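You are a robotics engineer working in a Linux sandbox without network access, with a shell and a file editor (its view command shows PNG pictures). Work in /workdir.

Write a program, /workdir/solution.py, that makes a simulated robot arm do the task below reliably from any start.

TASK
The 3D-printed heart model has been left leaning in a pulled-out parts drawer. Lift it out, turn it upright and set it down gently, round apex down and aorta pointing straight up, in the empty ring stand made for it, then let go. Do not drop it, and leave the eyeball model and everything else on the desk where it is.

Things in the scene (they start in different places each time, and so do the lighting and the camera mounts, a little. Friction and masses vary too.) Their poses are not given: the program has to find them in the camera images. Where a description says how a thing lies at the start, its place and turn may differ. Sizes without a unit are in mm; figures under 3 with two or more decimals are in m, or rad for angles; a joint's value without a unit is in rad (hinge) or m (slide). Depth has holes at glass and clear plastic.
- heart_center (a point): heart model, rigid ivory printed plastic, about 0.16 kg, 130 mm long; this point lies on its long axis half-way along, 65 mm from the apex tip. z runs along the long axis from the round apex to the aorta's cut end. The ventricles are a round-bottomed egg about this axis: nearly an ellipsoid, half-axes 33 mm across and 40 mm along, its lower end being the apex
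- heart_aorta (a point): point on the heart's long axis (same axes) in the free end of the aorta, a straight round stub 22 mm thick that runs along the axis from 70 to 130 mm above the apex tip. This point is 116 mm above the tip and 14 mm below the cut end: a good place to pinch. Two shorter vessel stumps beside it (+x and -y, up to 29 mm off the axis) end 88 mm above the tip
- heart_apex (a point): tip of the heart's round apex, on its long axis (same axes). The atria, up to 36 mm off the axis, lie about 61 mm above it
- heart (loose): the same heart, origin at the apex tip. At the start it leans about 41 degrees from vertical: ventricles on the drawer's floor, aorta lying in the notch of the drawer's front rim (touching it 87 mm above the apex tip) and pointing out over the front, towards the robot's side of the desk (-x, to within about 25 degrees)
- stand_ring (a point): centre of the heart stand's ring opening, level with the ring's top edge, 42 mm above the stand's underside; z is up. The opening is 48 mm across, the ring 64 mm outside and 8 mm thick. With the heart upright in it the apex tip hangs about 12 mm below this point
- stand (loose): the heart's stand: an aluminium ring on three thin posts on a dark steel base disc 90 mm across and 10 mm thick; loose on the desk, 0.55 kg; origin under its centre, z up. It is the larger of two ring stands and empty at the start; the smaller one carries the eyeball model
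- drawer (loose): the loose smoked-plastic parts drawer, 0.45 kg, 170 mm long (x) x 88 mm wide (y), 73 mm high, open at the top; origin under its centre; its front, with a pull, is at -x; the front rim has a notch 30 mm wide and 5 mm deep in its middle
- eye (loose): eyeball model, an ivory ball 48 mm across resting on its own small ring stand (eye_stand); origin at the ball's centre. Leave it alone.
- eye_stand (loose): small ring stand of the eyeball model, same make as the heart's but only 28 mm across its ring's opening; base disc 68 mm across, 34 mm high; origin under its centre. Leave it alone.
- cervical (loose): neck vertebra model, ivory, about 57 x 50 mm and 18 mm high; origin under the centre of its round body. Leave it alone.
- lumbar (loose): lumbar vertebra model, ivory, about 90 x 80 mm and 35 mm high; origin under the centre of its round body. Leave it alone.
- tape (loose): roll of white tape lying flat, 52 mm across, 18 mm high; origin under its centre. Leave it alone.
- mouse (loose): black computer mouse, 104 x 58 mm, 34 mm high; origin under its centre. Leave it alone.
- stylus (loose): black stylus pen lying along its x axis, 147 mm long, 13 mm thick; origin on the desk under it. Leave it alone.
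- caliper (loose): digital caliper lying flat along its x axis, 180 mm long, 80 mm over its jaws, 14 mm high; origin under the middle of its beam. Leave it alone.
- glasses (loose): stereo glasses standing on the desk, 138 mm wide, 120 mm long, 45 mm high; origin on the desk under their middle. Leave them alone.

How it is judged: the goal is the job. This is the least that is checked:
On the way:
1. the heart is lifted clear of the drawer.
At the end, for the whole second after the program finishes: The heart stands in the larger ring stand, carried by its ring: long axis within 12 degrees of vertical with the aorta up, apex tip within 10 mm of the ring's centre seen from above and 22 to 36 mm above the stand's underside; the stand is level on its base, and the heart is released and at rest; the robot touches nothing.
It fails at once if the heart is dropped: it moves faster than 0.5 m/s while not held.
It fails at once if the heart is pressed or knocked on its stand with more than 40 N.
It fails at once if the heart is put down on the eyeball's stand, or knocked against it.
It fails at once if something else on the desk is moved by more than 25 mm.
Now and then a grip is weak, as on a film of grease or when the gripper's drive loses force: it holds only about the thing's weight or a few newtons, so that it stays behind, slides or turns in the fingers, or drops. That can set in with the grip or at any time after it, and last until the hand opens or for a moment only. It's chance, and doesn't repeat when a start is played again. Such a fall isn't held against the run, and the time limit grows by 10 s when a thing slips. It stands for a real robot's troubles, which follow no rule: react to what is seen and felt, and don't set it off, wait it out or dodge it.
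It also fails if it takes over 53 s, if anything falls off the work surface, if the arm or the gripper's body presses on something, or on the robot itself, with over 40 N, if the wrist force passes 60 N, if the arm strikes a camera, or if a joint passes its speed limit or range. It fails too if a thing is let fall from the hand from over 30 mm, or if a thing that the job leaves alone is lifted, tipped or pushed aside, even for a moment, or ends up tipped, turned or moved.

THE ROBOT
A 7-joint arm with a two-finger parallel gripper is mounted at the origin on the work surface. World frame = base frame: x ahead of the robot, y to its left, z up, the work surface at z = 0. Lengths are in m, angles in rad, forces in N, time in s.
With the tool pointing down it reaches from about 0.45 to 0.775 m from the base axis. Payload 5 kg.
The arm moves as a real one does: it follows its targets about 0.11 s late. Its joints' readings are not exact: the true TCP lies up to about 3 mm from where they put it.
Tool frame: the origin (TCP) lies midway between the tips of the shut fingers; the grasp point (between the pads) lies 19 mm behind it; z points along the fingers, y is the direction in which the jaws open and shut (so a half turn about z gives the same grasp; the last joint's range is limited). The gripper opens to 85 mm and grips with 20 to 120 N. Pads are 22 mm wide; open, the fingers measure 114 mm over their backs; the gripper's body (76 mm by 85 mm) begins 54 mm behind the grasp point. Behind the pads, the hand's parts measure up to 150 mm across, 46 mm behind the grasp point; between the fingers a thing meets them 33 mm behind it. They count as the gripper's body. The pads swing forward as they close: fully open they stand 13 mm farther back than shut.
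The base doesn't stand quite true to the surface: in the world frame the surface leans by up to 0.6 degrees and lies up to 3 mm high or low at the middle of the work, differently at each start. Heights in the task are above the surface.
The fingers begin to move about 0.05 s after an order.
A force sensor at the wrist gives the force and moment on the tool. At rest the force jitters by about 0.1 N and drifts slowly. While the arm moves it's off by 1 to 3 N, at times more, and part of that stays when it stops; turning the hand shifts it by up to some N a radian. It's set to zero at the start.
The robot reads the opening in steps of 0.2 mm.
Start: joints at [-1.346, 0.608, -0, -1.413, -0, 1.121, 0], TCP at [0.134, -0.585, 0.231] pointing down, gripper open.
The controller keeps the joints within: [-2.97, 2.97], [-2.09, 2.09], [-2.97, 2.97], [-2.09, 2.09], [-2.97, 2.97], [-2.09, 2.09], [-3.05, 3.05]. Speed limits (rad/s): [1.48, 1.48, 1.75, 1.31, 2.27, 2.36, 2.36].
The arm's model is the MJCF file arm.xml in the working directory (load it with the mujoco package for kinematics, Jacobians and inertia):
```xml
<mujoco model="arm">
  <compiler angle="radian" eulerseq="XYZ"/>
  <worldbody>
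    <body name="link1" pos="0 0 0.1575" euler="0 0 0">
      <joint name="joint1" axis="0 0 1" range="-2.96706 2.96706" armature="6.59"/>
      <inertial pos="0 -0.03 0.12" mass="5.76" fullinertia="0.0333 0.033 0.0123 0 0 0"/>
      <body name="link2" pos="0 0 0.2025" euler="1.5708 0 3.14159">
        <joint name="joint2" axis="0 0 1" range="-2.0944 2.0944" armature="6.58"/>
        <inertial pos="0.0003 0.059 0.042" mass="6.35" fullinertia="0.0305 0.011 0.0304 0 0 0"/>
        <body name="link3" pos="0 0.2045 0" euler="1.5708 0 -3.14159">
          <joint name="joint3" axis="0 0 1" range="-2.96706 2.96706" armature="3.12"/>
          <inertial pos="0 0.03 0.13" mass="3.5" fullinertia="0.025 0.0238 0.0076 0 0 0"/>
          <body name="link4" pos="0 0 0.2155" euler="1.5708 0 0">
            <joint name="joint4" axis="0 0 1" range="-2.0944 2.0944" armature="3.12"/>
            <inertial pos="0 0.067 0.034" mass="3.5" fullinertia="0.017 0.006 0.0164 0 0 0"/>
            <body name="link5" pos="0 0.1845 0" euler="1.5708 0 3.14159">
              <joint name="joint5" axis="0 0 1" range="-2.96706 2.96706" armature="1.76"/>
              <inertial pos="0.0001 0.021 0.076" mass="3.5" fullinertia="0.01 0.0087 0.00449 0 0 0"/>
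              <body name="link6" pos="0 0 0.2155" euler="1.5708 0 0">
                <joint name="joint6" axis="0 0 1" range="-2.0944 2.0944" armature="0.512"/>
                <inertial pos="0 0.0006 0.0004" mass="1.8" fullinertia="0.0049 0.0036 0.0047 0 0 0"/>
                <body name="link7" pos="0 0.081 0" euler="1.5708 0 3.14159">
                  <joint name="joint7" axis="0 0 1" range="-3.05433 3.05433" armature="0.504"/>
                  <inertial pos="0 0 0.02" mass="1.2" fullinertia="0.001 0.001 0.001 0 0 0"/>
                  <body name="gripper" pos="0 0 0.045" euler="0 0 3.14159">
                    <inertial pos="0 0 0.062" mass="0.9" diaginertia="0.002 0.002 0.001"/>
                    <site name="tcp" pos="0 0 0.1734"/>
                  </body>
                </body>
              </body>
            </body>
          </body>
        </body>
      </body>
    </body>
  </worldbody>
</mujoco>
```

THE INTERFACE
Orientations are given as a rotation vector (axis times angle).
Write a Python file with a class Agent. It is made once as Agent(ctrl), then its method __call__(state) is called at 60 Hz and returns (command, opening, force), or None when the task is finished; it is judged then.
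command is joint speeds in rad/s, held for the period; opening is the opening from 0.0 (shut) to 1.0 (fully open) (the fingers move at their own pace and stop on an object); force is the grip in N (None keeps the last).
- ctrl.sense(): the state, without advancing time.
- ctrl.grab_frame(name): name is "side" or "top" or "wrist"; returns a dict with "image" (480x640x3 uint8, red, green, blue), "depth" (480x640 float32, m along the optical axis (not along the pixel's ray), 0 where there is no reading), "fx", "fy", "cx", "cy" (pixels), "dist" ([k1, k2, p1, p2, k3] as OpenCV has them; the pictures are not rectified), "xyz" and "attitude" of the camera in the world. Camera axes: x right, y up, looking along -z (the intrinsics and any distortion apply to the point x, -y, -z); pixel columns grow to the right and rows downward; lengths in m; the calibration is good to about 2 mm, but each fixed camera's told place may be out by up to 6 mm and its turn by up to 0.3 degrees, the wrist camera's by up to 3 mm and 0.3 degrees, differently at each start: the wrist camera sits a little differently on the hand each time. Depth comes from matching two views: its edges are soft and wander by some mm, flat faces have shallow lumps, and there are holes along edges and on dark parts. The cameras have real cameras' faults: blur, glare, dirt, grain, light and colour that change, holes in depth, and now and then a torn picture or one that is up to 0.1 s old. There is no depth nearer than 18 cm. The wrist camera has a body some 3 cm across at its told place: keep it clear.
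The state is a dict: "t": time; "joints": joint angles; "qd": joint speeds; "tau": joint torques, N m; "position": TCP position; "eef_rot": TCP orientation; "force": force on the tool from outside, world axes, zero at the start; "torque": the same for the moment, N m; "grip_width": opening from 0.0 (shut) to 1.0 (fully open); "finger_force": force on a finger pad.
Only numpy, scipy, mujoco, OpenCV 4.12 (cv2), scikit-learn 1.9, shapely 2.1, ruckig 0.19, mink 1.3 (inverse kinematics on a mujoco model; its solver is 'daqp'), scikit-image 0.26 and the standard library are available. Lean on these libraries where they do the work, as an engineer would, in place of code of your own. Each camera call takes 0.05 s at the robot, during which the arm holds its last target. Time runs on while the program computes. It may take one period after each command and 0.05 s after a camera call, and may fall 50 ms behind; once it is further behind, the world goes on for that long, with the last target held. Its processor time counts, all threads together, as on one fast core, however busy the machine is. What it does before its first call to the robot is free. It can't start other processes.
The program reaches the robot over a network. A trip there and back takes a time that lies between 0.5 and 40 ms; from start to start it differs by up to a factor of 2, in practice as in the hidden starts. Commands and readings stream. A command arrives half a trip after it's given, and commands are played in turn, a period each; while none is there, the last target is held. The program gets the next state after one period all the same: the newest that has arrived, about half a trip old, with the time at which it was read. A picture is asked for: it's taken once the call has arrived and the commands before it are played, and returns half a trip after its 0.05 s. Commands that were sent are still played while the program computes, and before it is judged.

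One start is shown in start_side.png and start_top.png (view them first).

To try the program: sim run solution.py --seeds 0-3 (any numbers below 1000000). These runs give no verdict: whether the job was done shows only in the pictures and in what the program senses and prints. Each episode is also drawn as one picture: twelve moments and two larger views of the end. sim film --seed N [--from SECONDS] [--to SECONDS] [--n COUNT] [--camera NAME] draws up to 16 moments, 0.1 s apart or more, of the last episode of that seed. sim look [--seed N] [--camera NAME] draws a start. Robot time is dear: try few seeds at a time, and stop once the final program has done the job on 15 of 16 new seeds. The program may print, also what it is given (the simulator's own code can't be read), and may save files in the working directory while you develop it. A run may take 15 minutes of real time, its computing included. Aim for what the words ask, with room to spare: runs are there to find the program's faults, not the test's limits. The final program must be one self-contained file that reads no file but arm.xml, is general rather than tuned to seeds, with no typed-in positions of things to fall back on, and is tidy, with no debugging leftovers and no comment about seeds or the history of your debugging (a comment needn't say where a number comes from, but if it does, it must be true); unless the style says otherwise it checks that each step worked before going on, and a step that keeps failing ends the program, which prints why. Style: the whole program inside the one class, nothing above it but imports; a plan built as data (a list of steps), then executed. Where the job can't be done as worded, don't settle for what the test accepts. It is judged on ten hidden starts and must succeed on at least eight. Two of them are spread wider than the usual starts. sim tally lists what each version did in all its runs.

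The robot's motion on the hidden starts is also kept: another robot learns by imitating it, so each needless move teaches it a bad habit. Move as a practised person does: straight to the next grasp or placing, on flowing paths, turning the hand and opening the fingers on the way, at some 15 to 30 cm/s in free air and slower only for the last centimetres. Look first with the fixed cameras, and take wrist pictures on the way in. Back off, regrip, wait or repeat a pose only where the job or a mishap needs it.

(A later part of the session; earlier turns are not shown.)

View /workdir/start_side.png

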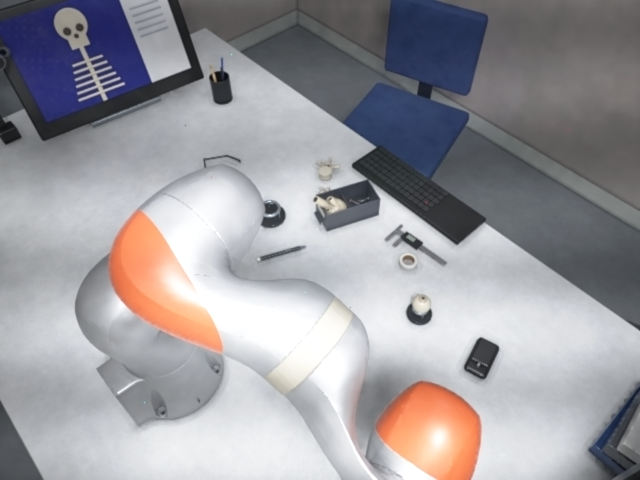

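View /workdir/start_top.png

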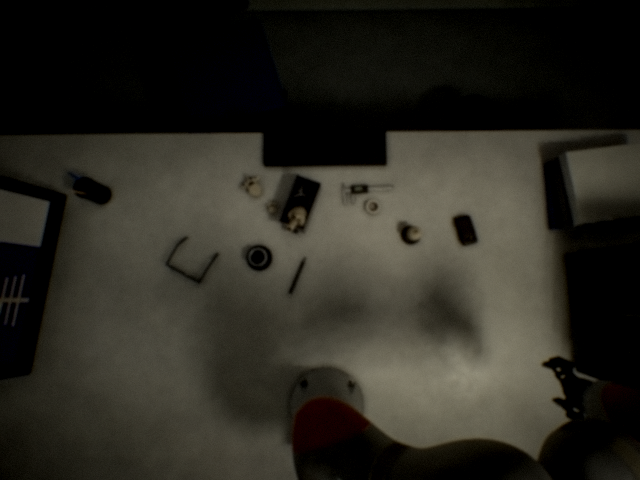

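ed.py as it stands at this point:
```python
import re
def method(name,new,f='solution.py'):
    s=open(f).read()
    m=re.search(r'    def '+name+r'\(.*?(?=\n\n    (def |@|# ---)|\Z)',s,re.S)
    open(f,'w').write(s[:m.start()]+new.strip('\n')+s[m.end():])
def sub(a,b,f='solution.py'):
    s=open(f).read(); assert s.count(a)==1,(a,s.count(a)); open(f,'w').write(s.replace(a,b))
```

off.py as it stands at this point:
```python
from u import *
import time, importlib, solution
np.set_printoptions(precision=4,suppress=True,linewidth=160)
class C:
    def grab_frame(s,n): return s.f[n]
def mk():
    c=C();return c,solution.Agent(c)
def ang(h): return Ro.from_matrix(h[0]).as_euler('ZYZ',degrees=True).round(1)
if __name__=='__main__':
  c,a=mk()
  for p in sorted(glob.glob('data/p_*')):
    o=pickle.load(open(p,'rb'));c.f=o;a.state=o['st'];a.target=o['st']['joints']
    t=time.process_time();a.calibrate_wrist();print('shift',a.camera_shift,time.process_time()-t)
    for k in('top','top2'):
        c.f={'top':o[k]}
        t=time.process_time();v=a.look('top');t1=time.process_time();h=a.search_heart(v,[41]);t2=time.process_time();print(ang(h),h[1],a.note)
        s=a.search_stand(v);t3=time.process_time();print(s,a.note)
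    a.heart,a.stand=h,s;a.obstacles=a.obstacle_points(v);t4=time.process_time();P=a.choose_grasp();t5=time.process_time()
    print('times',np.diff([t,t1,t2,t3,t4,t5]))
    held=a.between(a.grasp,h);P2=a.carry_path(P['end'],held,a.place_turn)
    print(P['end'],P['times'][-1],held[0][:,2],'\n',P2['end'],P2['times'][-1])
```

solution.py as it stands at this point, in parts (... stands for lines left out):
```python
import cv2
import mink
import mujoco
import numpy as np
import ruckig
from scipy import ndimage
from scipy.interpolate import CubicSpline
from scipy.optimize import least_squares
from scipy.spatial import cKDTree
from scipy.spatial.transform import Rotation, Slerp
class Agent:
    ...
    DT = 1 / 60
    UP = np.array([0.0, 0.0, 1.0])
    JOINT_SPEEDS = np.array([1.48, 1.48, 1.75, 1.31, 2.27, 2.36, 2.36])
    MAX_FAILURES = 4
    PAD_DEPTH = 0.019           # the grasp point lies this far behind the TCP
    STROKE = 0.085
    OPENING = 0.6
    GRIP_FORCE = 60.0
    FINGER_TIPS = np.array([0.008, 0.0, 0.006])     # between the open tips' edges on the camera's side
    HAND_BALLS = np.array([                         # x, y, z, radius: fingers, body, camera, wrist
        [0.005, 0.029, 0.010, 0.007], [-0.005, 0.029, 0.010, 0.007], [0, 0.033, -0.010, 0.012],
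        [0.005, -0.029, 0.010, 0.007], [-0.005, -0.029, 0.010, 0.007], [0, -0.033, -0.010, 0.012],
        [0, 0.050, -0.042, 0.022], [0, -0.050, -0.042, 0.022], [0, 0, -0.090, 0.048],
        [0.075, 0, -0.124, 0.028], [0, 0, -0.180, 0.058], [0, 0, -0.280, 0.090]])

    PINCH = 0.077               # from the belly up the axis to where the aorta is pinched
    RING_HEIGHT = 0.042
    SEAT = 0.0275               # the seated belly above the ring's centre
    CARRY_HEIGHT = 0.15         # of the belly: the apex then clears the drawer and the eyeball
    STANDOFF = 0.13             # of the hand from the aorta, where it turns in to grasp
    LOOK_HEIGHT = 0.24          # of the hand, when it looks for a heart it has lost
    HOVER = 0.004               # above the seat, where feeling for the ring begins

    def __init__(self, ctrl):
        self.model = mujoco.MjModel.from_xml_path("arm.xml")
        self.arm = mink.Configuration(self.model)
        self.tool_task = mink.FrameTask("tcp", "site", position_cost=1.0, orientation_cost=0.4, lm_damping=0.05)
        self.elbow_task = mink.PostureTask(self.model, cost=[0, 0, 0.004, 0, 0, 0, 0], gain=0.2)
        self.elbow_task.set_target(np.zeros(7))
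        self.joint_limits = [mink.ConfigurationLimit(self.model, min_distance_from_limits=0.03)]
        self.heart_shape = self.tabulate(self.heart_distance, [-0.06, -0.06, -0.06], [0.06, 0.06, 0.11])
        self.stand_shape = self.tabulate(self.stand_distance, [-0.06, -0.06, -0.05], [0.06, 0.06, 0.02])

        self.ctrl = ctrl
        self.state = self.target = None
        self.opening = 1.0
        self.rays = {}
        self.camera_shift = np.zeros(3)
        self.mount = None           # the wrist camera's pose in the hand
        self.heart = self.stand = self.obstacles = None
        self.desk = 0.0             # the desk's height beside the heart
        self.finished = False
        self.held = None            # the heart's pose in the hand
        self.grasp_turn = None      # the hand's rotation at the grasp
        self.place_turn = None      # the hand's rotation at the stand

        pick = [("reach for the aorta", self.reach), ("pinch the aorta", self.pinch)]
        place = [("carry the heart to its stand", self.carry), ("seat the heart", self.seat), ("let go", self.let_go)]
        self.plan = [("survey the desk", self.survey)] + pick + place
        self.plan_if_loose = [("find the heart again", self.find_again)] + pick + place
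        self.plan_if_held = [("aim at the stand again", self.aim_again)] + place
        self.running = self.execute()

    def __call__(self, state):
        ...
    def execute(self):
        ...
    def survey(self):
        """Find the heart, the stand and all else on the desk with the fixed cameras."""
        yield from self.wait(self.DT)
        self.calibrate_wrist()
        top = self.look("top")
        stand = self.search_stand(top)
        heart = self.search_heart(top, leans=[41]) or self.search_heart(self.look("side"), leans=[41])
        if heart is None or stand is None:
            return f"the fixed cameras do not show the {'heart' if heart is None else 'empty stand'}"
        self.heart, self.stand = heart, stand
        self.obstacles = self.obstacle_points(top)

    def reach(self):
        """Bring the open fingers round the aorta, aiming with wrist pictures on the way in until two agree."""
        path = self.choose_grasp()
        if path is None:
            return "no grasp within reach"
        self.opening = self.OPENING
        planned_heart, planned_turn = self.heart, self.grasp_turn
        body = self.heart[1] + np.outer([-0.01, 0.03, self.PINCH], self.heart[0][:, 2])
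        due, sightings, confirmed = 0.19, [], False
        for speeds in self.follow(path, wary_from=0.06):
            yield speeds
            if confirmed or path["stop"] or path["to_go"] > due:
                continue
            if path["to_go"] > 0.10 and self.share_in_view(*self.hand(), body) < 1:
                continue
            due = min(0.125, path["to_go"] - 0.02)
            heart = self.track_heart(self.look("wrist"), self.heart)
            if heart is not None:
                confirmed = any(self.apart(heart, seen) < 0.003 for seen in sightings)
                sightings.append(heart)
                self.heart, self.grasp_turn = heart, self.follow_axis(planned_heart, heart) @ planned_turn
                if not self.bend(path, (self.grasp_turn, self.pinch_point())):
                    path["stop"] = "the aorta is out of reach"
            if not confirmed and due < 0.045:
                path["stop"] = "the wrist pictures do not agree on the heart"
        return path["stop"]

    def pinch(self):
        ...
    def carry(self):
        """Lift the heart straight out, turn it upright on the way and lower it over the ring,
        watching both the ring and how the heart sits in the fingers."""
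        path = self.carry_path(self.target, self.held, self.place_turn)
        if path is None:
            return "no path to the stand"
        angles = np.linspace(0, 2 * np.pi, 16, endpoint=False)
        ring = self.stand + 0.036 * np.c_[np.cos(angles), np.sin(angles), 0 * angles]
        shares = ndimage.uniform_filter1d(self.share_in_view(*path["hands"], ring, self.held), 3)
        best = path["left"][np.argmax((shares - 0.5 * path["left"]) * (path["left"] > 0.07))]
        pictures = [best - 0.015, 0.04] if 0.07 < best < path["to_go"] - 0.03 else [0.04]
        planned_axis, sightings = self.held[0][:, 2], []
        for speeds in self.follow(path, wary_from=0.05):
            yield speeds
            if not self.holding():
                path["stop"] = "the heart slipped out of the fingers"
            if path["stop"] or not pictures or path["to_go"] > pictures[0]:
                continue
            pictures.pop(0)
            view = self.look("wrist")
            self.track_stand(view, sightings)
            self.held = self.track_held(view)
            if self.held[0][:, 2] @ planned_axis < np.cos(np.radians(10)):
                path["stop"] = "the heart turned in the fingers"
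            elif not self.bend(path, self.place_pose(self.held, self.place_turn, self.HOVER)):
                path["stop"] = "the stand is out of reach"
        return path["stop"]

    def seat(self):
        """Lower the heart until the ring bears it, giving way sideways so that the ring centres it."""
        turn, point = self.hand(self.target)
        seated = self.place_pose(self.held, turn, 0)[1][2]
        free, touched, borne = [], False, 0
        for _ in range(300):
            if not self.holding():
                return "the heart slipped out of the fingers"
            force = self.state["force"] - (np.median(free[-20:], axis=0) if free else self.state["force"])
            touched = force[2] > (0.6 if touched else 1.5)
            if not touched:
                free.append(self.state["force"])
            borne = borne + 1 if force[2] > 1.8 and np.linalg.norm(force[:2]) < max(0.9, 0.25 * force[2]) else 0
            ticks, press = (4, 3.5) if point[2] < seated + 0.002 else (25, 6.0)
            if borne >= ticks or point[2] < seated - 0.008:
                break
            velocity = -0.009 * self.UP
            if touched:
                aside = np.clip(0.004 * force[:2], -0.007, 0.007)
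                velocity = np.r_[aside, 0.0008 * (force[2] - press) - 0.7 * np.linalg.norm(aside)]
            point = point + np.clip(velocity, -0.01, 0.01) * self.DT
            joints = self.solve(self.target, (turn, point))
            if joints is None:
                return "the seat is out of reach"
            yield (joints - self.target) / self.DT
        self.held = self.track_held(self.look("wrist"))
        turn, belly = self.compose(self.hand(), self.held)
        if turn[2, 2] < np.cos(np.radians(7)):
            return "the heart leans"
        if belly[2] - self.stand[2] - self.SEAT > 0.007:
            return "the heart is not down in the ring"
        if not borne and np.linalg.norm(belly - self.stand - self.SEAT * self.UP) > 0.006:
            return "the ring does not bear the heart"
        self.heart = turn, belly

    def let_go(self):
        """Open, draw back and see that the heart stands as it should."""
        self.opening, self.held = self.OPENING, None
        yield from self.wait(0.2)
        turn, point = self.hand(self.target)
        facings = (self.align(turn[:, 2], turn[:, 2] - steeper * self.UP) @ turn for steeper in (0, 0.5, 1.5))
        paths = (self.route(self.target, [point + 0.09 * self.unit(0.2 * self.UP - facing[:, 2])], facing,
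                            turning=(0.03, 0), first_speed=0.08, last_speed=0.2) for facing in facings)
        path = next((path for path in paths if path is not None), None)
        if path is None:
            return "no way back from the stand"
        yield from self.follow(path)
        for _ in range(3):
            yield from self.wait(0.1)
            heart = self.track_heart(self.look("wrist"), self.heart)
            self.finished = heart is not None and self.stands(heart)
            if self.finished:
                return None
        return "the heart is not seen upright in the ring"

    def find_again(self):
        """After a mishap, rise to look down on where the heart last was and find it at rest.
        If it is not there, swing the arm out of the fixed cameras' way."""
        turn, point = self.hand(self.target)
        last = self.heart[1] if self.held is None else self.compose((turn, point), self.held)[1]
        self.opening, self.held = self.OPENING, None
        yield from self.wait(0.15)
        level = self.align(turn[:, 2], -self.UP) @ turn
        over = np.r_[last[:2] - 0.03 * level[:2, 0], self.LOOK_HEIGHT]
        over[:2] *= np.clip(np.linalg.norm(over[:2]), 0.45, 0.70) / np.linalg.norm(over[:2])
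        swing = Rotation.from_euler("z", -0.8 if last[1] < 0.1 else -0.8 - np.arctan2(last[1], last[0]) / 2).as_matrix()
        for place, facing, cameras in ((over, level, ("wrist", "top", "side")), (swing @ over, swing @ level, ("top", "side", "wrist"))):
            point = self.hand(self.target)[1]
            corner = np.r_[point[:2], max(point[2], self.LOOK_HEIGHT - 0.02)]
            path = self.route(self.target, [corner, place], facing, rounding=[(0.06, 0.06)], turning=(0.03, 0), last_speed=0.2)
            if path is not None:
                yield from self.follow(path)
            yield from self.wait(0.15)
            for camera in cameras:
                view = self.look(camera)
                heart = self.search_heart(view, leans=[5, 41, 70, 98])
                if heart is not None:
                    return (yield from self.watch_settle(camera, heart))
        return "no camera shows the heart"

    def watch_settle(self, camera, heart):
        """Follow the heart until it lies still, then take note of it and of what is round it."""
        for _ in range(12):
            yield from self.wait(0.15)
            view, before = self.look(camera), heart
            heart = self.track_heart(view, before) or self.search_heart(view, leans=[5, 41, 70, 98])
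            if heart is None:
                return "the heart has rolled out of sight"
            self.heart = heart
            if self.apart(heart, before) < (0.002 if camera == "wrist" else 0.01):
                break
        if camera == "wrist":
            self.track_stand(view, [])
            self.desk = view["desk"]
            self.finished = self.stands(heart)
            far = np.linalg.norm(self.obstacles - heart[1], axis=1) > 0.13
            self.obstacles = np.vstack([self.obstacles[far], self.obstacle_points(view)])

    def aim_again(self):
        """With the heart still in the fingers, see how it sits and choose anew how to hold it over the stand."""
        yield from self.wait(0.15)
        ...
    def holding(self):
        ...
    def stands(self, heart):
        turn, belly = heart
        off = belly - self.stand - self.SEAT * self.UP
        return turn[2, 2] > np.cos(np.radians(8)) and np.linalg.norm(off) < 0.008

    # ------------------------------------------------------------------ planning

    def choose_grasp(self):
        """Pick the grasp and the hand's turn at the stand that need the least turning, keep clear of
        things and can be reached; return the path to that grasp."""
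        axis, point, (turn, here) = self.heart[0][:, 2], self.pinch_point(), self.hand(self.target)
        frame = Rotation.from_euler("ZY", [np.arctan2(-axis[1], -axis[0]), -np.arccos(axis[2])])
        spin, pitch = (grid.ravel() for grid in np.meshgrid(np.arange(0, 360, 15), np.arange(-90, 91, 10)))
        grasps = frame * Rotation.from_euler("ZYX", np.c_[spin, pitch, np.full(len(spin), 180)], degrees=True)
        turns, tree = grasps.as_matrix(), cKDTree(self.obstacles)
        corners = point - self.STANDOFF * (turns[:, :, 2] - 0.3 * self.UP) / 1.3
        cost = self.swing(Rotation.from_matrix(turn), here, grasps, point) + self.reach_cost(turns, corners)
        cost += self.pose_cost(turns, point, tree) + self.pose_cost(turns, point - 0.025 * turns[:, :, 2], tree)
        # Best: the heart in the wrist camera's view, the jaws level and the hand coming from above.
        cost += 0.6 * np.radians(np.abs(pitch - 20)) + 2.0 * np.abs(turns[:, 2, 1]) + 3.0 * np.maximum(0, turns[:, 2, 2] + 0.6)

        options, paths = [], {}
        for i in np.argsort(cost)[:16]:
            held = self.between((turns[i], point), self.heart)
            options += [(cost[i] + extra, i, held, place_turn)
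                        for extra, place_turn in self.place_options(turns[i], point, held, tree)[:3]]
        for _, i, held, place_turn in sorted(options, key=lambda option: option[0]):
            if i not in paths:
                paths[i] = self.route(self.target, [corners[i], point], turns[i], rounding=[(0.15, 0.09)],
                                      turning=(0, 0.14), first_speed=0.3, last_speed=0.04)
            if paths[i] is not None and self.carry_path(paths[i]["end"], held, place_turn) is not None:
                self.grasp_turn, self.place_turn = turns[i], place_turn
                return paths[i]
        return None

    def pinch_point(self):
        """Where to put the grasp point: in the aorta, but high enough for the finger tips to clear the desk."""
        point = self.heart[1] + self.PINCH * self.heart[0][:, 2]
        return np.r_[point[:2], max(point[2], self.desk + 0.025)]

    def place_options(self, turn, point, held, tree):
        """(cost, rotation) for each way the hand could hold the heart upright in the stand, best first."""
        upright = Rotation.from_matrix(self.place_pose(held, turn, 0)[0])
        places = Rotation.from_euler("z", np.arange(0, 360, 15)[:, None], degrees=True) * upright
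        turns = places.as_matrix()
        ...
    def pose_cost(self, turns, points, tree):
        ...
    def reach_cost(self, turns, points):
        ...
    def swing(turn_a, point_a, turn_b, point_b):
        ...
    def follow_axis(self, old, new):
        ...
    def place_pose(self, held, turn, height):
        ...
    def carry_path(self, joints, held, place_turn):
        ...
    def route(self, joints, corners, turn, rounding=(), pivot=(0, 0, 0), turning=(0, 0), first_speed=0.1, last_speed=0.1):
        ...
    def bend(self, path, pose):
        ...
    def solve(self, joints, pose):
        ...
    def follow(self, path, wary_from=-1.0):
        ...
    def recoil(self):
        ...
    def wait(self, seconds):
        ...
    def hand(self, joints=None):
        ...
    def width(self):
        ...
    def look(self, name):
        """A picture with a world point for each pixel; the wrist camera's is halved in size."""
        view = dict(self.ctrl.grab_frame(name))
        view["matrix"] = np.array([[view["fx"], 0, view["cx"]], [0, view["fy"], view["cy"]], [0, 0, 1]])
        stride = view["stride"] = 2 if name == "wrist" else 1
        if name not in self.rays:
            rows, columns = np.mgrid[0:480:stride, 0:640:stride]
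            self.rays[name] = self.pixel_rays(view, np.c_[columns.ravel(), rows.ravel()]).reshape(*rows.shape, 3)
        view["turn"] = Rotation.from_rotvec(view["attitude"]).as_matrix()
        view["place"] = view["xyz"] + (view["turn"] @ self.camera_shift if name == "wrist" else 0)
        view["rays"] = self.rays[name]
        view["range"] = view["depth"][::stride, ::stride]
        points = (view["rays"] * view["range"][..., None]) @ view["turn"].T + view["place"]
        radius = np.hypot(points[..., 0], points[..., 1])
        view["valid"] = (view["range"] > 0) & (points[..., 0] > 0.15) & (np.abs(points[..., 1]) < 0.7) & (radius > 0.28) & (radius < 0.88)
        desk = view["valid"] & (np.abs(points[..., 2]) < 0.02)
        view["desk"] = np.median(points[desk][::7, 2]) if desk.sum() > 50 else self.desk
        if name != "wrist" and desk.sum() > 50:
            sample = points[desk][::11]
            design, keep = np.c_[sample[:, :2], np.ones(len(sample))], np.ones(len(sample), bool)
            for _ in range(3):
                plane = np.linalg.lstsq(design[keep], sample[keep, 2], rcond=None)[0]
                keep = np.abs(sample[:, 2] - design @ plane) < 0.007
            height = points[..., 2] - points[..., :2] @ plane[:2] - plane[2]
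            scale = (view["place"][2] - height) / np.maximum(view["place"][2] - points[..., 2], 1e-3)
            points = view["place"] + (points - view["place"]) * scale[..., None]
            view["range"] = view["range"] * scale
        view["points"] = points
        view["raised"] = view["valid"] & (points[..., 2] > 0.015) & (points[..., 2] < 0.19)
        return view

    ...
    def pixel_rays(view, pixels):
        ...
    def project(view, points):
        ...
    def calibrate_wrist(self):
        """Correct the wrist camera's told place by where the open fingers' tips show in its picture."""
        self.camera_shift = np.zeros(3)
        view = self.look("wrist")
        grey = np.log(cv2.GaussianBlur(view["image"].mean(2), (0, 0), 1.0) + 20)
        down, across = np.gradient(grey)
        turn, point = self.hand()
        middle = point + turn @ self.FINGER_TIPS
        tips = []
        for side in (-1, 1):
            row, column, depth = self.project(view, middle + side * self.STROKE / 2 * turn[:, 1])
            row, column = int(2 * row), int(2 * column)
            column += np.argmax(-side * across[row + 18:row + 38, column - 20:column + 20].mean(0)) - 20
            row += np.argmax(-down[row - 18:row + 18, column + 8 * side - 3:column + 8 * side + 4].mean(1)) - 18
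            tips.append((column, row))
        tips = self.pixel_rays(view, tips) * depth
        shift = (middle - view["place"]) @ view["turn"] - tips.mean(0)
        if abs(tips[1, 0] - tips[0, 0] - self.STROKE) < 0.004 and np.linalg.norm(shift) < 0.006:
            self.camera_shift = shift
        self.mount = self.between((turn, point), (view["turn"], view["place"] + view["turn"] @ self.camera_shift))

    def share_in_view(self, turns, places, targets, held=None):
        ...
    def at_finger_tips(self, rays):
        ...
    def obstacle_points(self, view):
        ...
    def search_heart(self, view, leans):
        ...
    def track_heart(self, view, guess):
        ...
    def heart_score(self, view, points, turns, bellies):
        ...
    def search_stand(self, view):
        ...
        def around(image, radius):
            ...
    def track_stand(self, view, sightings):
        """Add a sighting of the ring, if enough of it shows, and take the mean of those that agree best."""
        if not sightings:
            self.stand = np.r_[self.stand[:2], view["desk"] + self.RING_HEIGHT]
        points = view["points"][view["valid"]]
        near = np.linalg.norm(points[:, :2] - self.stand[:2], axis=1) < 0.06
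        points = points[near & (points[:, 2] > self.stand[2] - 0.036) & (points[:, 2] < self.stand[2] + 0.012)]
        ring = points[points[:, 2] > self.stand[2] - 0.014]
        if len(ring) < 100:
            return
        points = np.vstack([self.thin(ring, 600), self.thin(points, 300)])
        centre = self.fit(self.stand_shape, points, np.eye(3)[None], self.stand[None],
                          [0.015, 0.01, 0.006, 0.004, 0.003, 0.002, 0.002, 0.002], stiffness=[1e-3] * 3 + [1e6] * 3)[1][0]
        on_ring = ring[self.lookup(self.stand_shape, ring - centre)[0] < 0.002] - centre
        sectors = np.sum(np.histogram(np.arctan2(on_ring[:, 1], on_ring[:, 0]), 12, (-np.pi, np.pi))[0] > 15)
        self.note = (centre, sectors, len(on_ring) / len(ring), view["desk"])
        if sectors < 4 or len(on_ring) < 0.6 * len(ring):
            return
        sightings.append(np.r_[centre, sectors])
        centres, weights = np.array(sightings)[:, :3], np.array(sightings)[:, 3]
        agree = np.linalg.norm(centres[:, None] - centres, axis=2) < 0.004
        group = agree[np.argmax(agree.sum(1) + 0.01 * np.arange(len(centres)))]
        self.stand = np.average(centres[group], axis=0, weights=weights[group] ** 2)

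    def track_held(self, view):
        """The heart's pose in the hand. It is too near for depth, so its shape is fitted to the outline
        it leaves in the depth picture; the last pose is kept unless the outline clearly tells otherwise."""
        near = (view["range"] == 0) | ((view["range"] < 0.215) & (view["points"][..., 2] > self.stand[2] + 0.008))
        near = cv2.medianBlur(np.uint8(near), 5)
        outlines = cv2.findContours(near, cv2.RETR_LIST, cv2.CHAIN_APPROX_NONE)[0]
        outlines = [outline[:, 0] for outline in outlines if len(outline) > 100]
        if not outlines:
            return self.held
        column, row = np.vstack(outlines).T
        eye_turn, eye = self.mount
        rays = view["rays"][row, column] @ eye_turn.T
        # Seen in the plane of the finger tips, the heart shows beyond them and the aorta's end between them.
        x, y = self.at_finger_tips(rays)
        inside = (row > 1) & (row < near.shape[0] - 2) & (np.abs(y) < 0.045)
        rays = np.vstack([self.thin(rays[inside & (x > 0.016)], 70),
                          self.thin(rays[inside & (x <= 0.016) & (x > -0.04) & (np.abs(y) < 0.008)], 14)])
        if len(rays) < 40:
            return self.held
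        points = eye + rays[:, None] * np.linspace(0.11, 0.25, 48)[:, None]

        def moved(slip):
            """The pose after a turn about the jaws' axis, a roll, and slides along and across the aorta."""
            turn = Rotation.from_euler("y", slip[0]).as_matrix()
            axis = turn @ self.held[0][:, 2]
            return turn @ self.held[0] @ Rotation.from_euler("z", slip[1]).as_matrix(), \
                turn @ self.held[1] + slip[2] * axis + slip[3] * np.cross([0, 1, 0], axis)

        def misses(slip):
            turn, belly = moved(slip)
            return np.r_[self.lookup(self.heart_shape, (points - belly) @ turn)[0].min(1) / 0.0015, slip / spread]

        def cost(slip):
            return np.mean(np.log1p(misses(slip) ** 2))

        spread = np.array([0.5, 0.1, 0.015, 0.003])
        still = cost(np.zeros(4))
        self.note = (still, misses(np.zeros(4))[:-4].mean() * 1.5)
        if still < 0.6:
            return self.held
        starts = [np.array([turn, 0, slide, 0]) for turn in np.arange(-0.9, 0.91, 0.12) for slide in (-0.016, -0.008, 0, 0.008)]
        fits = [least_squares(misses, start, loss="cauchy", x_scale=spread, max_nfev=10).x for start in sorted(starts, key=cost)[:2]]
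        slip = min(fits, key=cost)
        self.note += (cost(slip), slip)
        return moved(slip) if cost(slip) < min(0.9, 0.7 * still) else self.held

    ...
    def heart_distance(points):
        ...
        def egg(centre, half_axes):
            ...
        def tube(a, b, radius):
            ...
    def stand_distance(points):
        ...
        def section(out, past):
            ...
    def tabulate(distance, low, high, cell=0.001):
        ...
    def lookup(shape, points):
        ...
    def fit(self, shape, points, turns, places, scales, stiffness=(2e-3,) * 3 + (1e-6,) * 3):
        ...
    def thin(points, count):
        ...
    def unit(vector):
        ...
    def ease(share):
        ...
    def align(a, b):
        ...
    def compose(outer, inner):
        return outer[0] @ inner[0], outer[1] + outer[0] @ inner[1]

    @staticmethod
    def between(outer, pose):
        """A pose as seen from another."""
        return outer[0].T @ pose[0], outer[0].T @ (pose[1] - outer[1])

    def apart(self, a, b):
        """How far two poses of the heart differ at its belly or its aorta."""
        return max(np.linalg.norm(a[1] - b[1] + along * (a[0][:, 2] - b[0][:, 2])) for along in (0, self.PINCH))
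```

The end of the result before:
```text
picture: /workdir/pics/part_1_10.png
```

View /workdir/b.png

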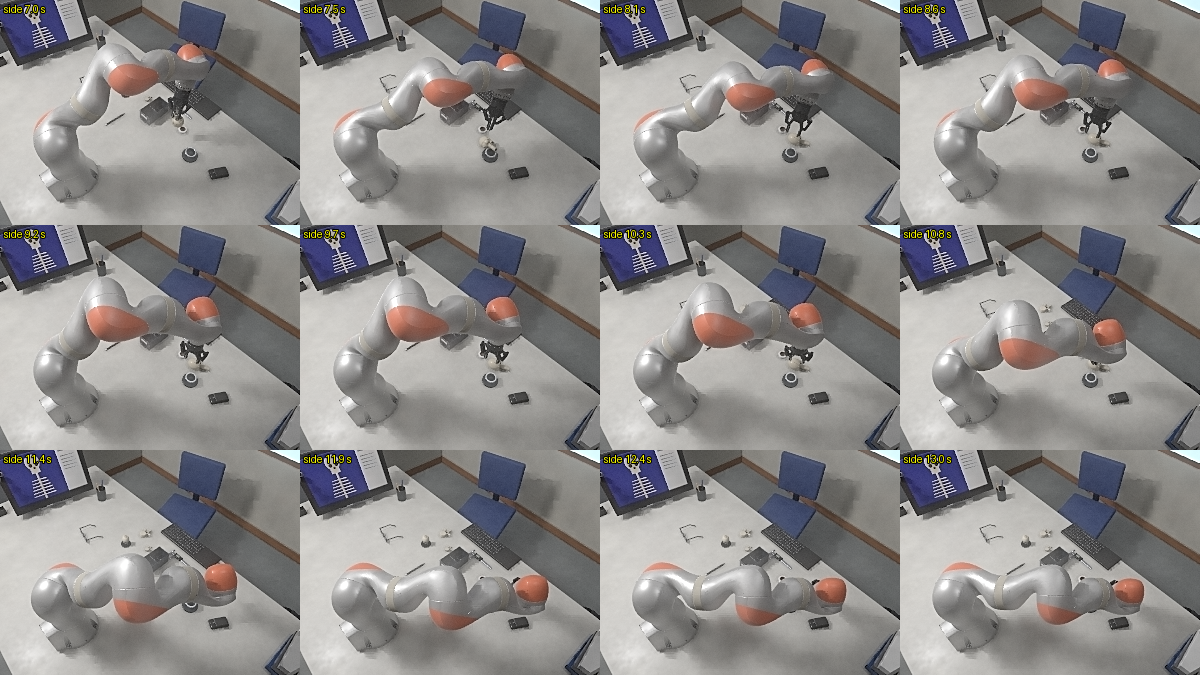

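```bash
cd /workdir; cat > e8.py <<'E'
from ed import *
method('pinch_point','''
    def pinch_point(self, turns):
        """Where to put the grasp point of a hand turned so: in the aorta, but with the finger tips clear of the desk."""
        point = self.heart[1] + self.PINCH * self.heart[0][:, 2]
        lowest = self.desk + 0.003 + np.abs(turns[..., 2, :]) @ [0.011, 0.034, self.PAD_DEPTH]
        return point + np.maximum(0, lowest - point[2])[..., None] * self.UP
''')
method('choose_grasp','''
    def choose_grasp(self):
        """Pick the grasp and the hand's turn at the stand that need the least turning, keep clear of
        things and can be reached; return the path to that grasp."""
        axis, (turn, here) = self.heart[0][:, 2], self.hand(self.target)
        frame = Rotation.from_euler("ZY", [np.arctan2(-axis[1], -axis[0]), -np.arccos(axis[2])])
        spin, pitch = (grid.ravel() for grid in np.meshgrid(np.arange(0, 360, 15), np.arange(-90, 91, 10)))
        grasps = frame * Rotation.from_euler("ZYX", np.c_[spin, pitch, np.full(len(spin), 180)], degrees=True)
        turns, tree = grasps.as_matrix(), cKDTree(self.obstacles)
        points, aorta = self.pinch_point(turns), self.heart[1] + self.PINCH * axis
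        corners = points - self.STANDOFF * (turns[:, :, 2] - 0.3 * self.UP) / 1.3
        cost = self.swing(Rotation.from_matrix(turn), here, grasps, aorta) + self.reach_cost(turns, corners)
        cost += self.pose_cost(turns, points, tree) + self.pose_cost(turns, points - 0.025 * turns[:, :, 2], tree)
        # Best: the heart in the wrist camera's view, the jaws level and well round the aorta, the hand from above.
        cost += 0.7 * np.radians(np.abs(pitch - 20)) + 2.0 * np.abs(turns[:, 2, 1]) + 120 * (points[:, 2] - aorta[2])
        cost += 3.0 * np.maximum(0, turns[:, 2, 2] + 0.6)
        for failed in self.failed_grasps:
            cost += 1.0 * ((grasps * Rotation.from_matrix(failed).inv()).magnitude() < 0.3)

        options, paths = [], {}
        for i in np.argsort(cost)[:24]:
            held = self.between((turns[i], points[i]), self.heart)
            options += [(cost[i] + extra, i, held, place_turn)
                        for extra, place_turn in self.place_options(turns[i], points[i], held, tree)[:3]]
        for _, i, held, place_turn in sorted(options, key=lambda option: option[0]):
            if i not in paths:
                paths[i] = self.route(self.target, [corners[i], points[i]], turns[i], rounding=[(0.15, 0.09)], turning=(0, 0.14),
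                                      first_speed=0.3, last_speed=0.04 if points[i, 2] > self.desk + 0.04 else 0.012)
            if paths[i] is not None and self.carry_path(paths[i]["end"], held, place_turn) is not None:
                self.grasp_turn, self.place_turn = turns[i], place_turn
                return paths[i]
        return None
''')
sub('''            heart = self.track_heart(self.look("wrist"), self.heart)
            if heart is not None:
                confirmed''','''            view = self.look("wrist")
            heart = self.track_heart(view, self.heart)
            if heart is not None:
                self.desk = self.desk_height(view, heart[1])
                confirmed''')
sub("(self.grasp_turn, self.pinch_point())","(self.grasp_turn, self.pinch_point(self.grasp_turn))")
sub('''                path["stop"] = "the wrist pictures do not agree on the heart"
''','''                path["stop"] = "the wrist pictures do not agree on the heart"
        if path["stop"] and confirmed:
            self.failed_grasps.append(self.grasp_turn)
''')
sub('''        self.place_turn = None ''','''        self.failed_grasps = []
        self.free_force = None      # the wrist force with the heart hanging free above the ring
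        self.place_turn = None ''')
sub('''        view["desk"] = np.median(points[desk][::7, 2]) if desk.sum() > 50 else self.desk
''','')
sub('view["desk"] + self.RING_HEIGHT','self.desk_height(view, self.stand) + self.RING_HEIGHT')
sub(', view["desk"])',')')
method('obstacle_points','''
    def desk_height(self, view, place):
        points = view["points"][view["valid"]][::5]
        points = points[(np.linalg.norm(points[:, :2] - place[:2], axis=1) < 0.14) & (np.abs(points[:, 2]) < 0.015)]
        return np.median(points[:, 2]) if len(points) > 100 else self.desk

    def solid_points(self, view):
        """One point for each 5 mm cell of what stands on the desk, without the stray points at edges."""
        points = view["points"][view["raised"]]
        _, first, count = np.unique(np.round(points / 0.005) @ [1e6, 1e3, 1], return_index=True, return_counts=True)
        pixel = view["range"][view["raised"]][first] * view["stride"] / view["fx"]
        return points[first[count > 0.25 * (0.005 / pixel) ** 2]]

    def obstacle_points(self, view):
        points = self.solid_points(view)
        return points[self.lookup(self.heart_shape, (points - self.heart[1]) @ self.heart[0])[0] > 0.014]

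    def newcomer(self, view):
        """The middle of the densest lump of heart height where the survey found nothing, or None."""
        points = self.solid_points(view)
        points = points[(points[:, 2] > 0.035) & (points[:, 2] < 0.15)]
        points = points[cKDTree(self.obstacles).query(points, distance_upper_bound=0.02)[0] > 0.02]
        if not len(points):
            return None
        lump = max(cKDTree(points).query_ball_point(self.thin(points, 200), 0.03), key=len)
        return points[lump].mean(0) if len(lump) > 35 else None
''')
method('find_again','''
    def find_again(self):
        """After a mishap, look down on where the heart last was and find it at rest. If it is not
        in plain view there, go to where a camera shows something new."""
        spot = self.heart[1] if self.held is None else self.compose(self.hand(), self.held)[1]
        self.opening, self.held = self.OPENING, None
        yield from self.wait(0.15)
        for _ in range(3):
            yield from self.go_over(spot)
            view = self.look("wrist")
            heart = self.search_heart(view, leans=[5, 41, 70, 102])
            if heart is not None and self.share_in_view(*self.hand(), self.axis_points(heart)) == 1:
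                return (yield from self.watch_settle(heart))
            lead = self.newcomer(view) if heart is None else heart[1] + 0.03 * heart[0][:, 2]
            if lead is None:
                lead = self.lead_from_fixed_cameras()
            if lead is None:
                yield from self.go_over(Rotation.from_euler("z", -0.8).apply(spot))
                lead = self.lead_from_fixed_cameras()
            if lead is None:
                return "no camera shows the heart"
            spot = lead
        return "the wrist camera does not make out the heart"

    def go_over(self, spot):
        """Rise, and bring the hand over a spot pointing down."""
        turn, point = self.hand(self.target)
        over = np.r_[spot[:2], self.LOOK_HEIGHT]
        over[:2] *= np.clip(np.linalg.norm(over[:2]), 0.42, 0.74) / np.linalg.norm(over[:2])
        swing = Rotation.from_euler("z", np.arctan2(over[1], over[0]) - np.arctan2(point[1], point[0])).as_matrix()
        corner = np.r_[point[:2], max(point[2], self.LOOK_HEIGHT - 0.03)]
        path = self.route(self.target, [corner, over], swing @ self.align(turn[:, 2], -self.UP) @ turn,
                          rounding=[(0.06, 0.06)], turning=(0.03, 0), last_speed=0.2)
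        if path is not None:
            yield from self.follow(path)
        yield from self.wait(0.1)

    def lead_from_fixed_cameras(self):
        leads = (self.newcomer(self.look(camera)) for camera in ("top", "side"))
        return next((lead for lead in leads if lead is not None), None)
''')
method('watch_settle','''
    def watch_settle(self, heart):
        """Follow the heart until it lies still, then take note of it and of what is round it."""
        for _ in range(15):
            yield from self.wait(0.1)
            view, self.heart = self.look("wrist"), heart
            heart = self.track_heart(view, self.heart) or self.search_heart(view, leans=[5, 41, 70, 102])
            if heart is None:
                return "the heart has rolled out of sight"
            if self.apart(heart, self.heart) < 0.002:
                break
        self.heart, self.desk = heart, self.desk_height(view, heart[1])
        self.track_stand(view, [])
        self.finished = self.stands(heart)
        hidden = self.share_in_view(*self.hand(), self.obstacles[:, None]) == 0
        self.obstacles = np.vstack([self.obstacles[hidden], self.obstacle_points(view)])
''')
sub("LOOK_HEIGHT = 0.24","LOOK_HEIGHT = 0.26")
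sub('''        body = self.heart[1] + np.outer([-0.01, 0.03, self.PINCH], self.heart[0][:, 2])
''','')
sub("*self.hand(), body)","*self.hand(), self.axis_points(self.heart))")
sub('''    def apart(''','''    def axis_points(self, heart):
        return heart[1] + np.outer([-0.01, 0.03, self.PINCH], heart[0][:, 2])

    def apart(''')
sub("min(0.9, 0.7 * still)","min(0.55, 0.7 * still)")
sub('''        planned_axis, sightings = self.held[0][:, 2], []
''','''        planned_axis, sightings, forces = self.held[0][:, 2], [], [self.state["force"]]
''')
sub('''            if not self.holding():
                path["stop"] = "the heart slipped out of the fingers"
''','''            if path["to_go"] > 0.012:
                forces.append(self.state["force"])
            if not self.holding():
                path["stop"] = "the heart slipped out of the fingers"
''')
sub('''                path["stop"] = "the stand is out of reach"
''','''                path["stop"] = "the stand is out of reach"
        self.free_force = np.median(forces[-15:], axis=0)
''')
sub("free, touched, borne = [], False, 0","free, touched, borne = [self.free_force] * 8, False, 0")
sub('''(np.median(free[-20:], axis=0) if free else self.state["force"])''','np.median(free[-20:], axis=0)')
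E
python e8.py; cat > t6.py <<'E'
from off import *
import sys
c,a=mk()
for k,idx in(('352461',[4]),('402886',[5,6,10]),('402552',[4,5,10])):
    fr,log=pickle.load(open(glob.glob('data/*'+k+'*')[0],'rb'))
    c.f={'wrist':fr[0],'top':fr[1]};a.state=fr[0]['st'];a.calibrate_wrist();v=a.look('top');a.heart=a.search_heart(v,[41]);a.obstacles=a.obstacle_points(v);a.stand=fr[-1]['stand']
    for i in idx:
        f=fr[i];c.f={f['cam']:f};a.state=f['st'];a.target=f['st']['joints'];v=a.look(f['cam']);print(k,i,f['cam'],a.newcomer(v))
    h=a.search_heart(v,[5,41,70,102]);list(a.watch_settle(h));t=time.process_time();P=a.choose_grasp();held=a.between((a.grasp_turn,a.pinch_point(a.grasp_turn)),a.heart)
    P2=a.carry_path(P['end'],held,a.place_turn);print(a.desk,a.pinch_point(a.grasp_turn),a.grasp_turn[2],held[0][:,2],P['end'],P2['end'],P['times'][-1],P2['times'][-1],time.process_time()-t)
E
OMP_NUM_THREADS=1 python t6.py
```

```text
352461 4 wrist [ 0.5397 -0.1005  0.0755]
0.002999540863542982 [ 0.4889 -0.0978  0.0999] [ 0.1852  0.     -0.9827] [-0.5    0.    -0.866] [-0.3719  0.5884  0.196  -1.9882 -0.2115  0.3967  0.0412] [-0.415   1.0886  0.127  -0.9    -0.1093  1.6825  0.0246] 1.376373309931961 2.8388561704808395 0.039878204999999944
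402886 5 wrist [ 0.6125 -0.263   0.0539]
402886 6 top [ 0.6282 -0.2621  0.0571]
402886 10 wrist [ 0.625  -0.2531  0.0571]
-0.0011726203498246823 [ 0.6778 -0.3246  0.037 ] [ 0.259   0.4829 -0.8365] [-1. -0. -0.] [-0.8223  1.3561  0.4845 -0.7648  0.1081  1.1532 -2.8618] [-0.856   1.1269 -0.0812 -1.9237 -0.9903 -1.5817 -3.0243] 2.422409693010828 3.9025328576202374 0.04293468300000036
402552 4 wrist [ 0.4827 -0.2365  0.0508]
402552 5 top [ 0.4773 -0.203   0.0574]
402552 10 wrist [ 0.4754 -0.2212  0.0594]
0.00012728534761602406 [ 0.4481 -0.282   0.0232] [-0.8108  0.     -0.5853] [ 0.766   0.     -0.6428] [-0.989   1.2043  0.1087 -1.3164  0.6536  1.3228  0.5638] [ 0.1232  1.0495 -0.5407 -1.3302 -0.481   1.008   1.9845] 2.947412999252723 3.1366587229272502 0.04804505300000006
```

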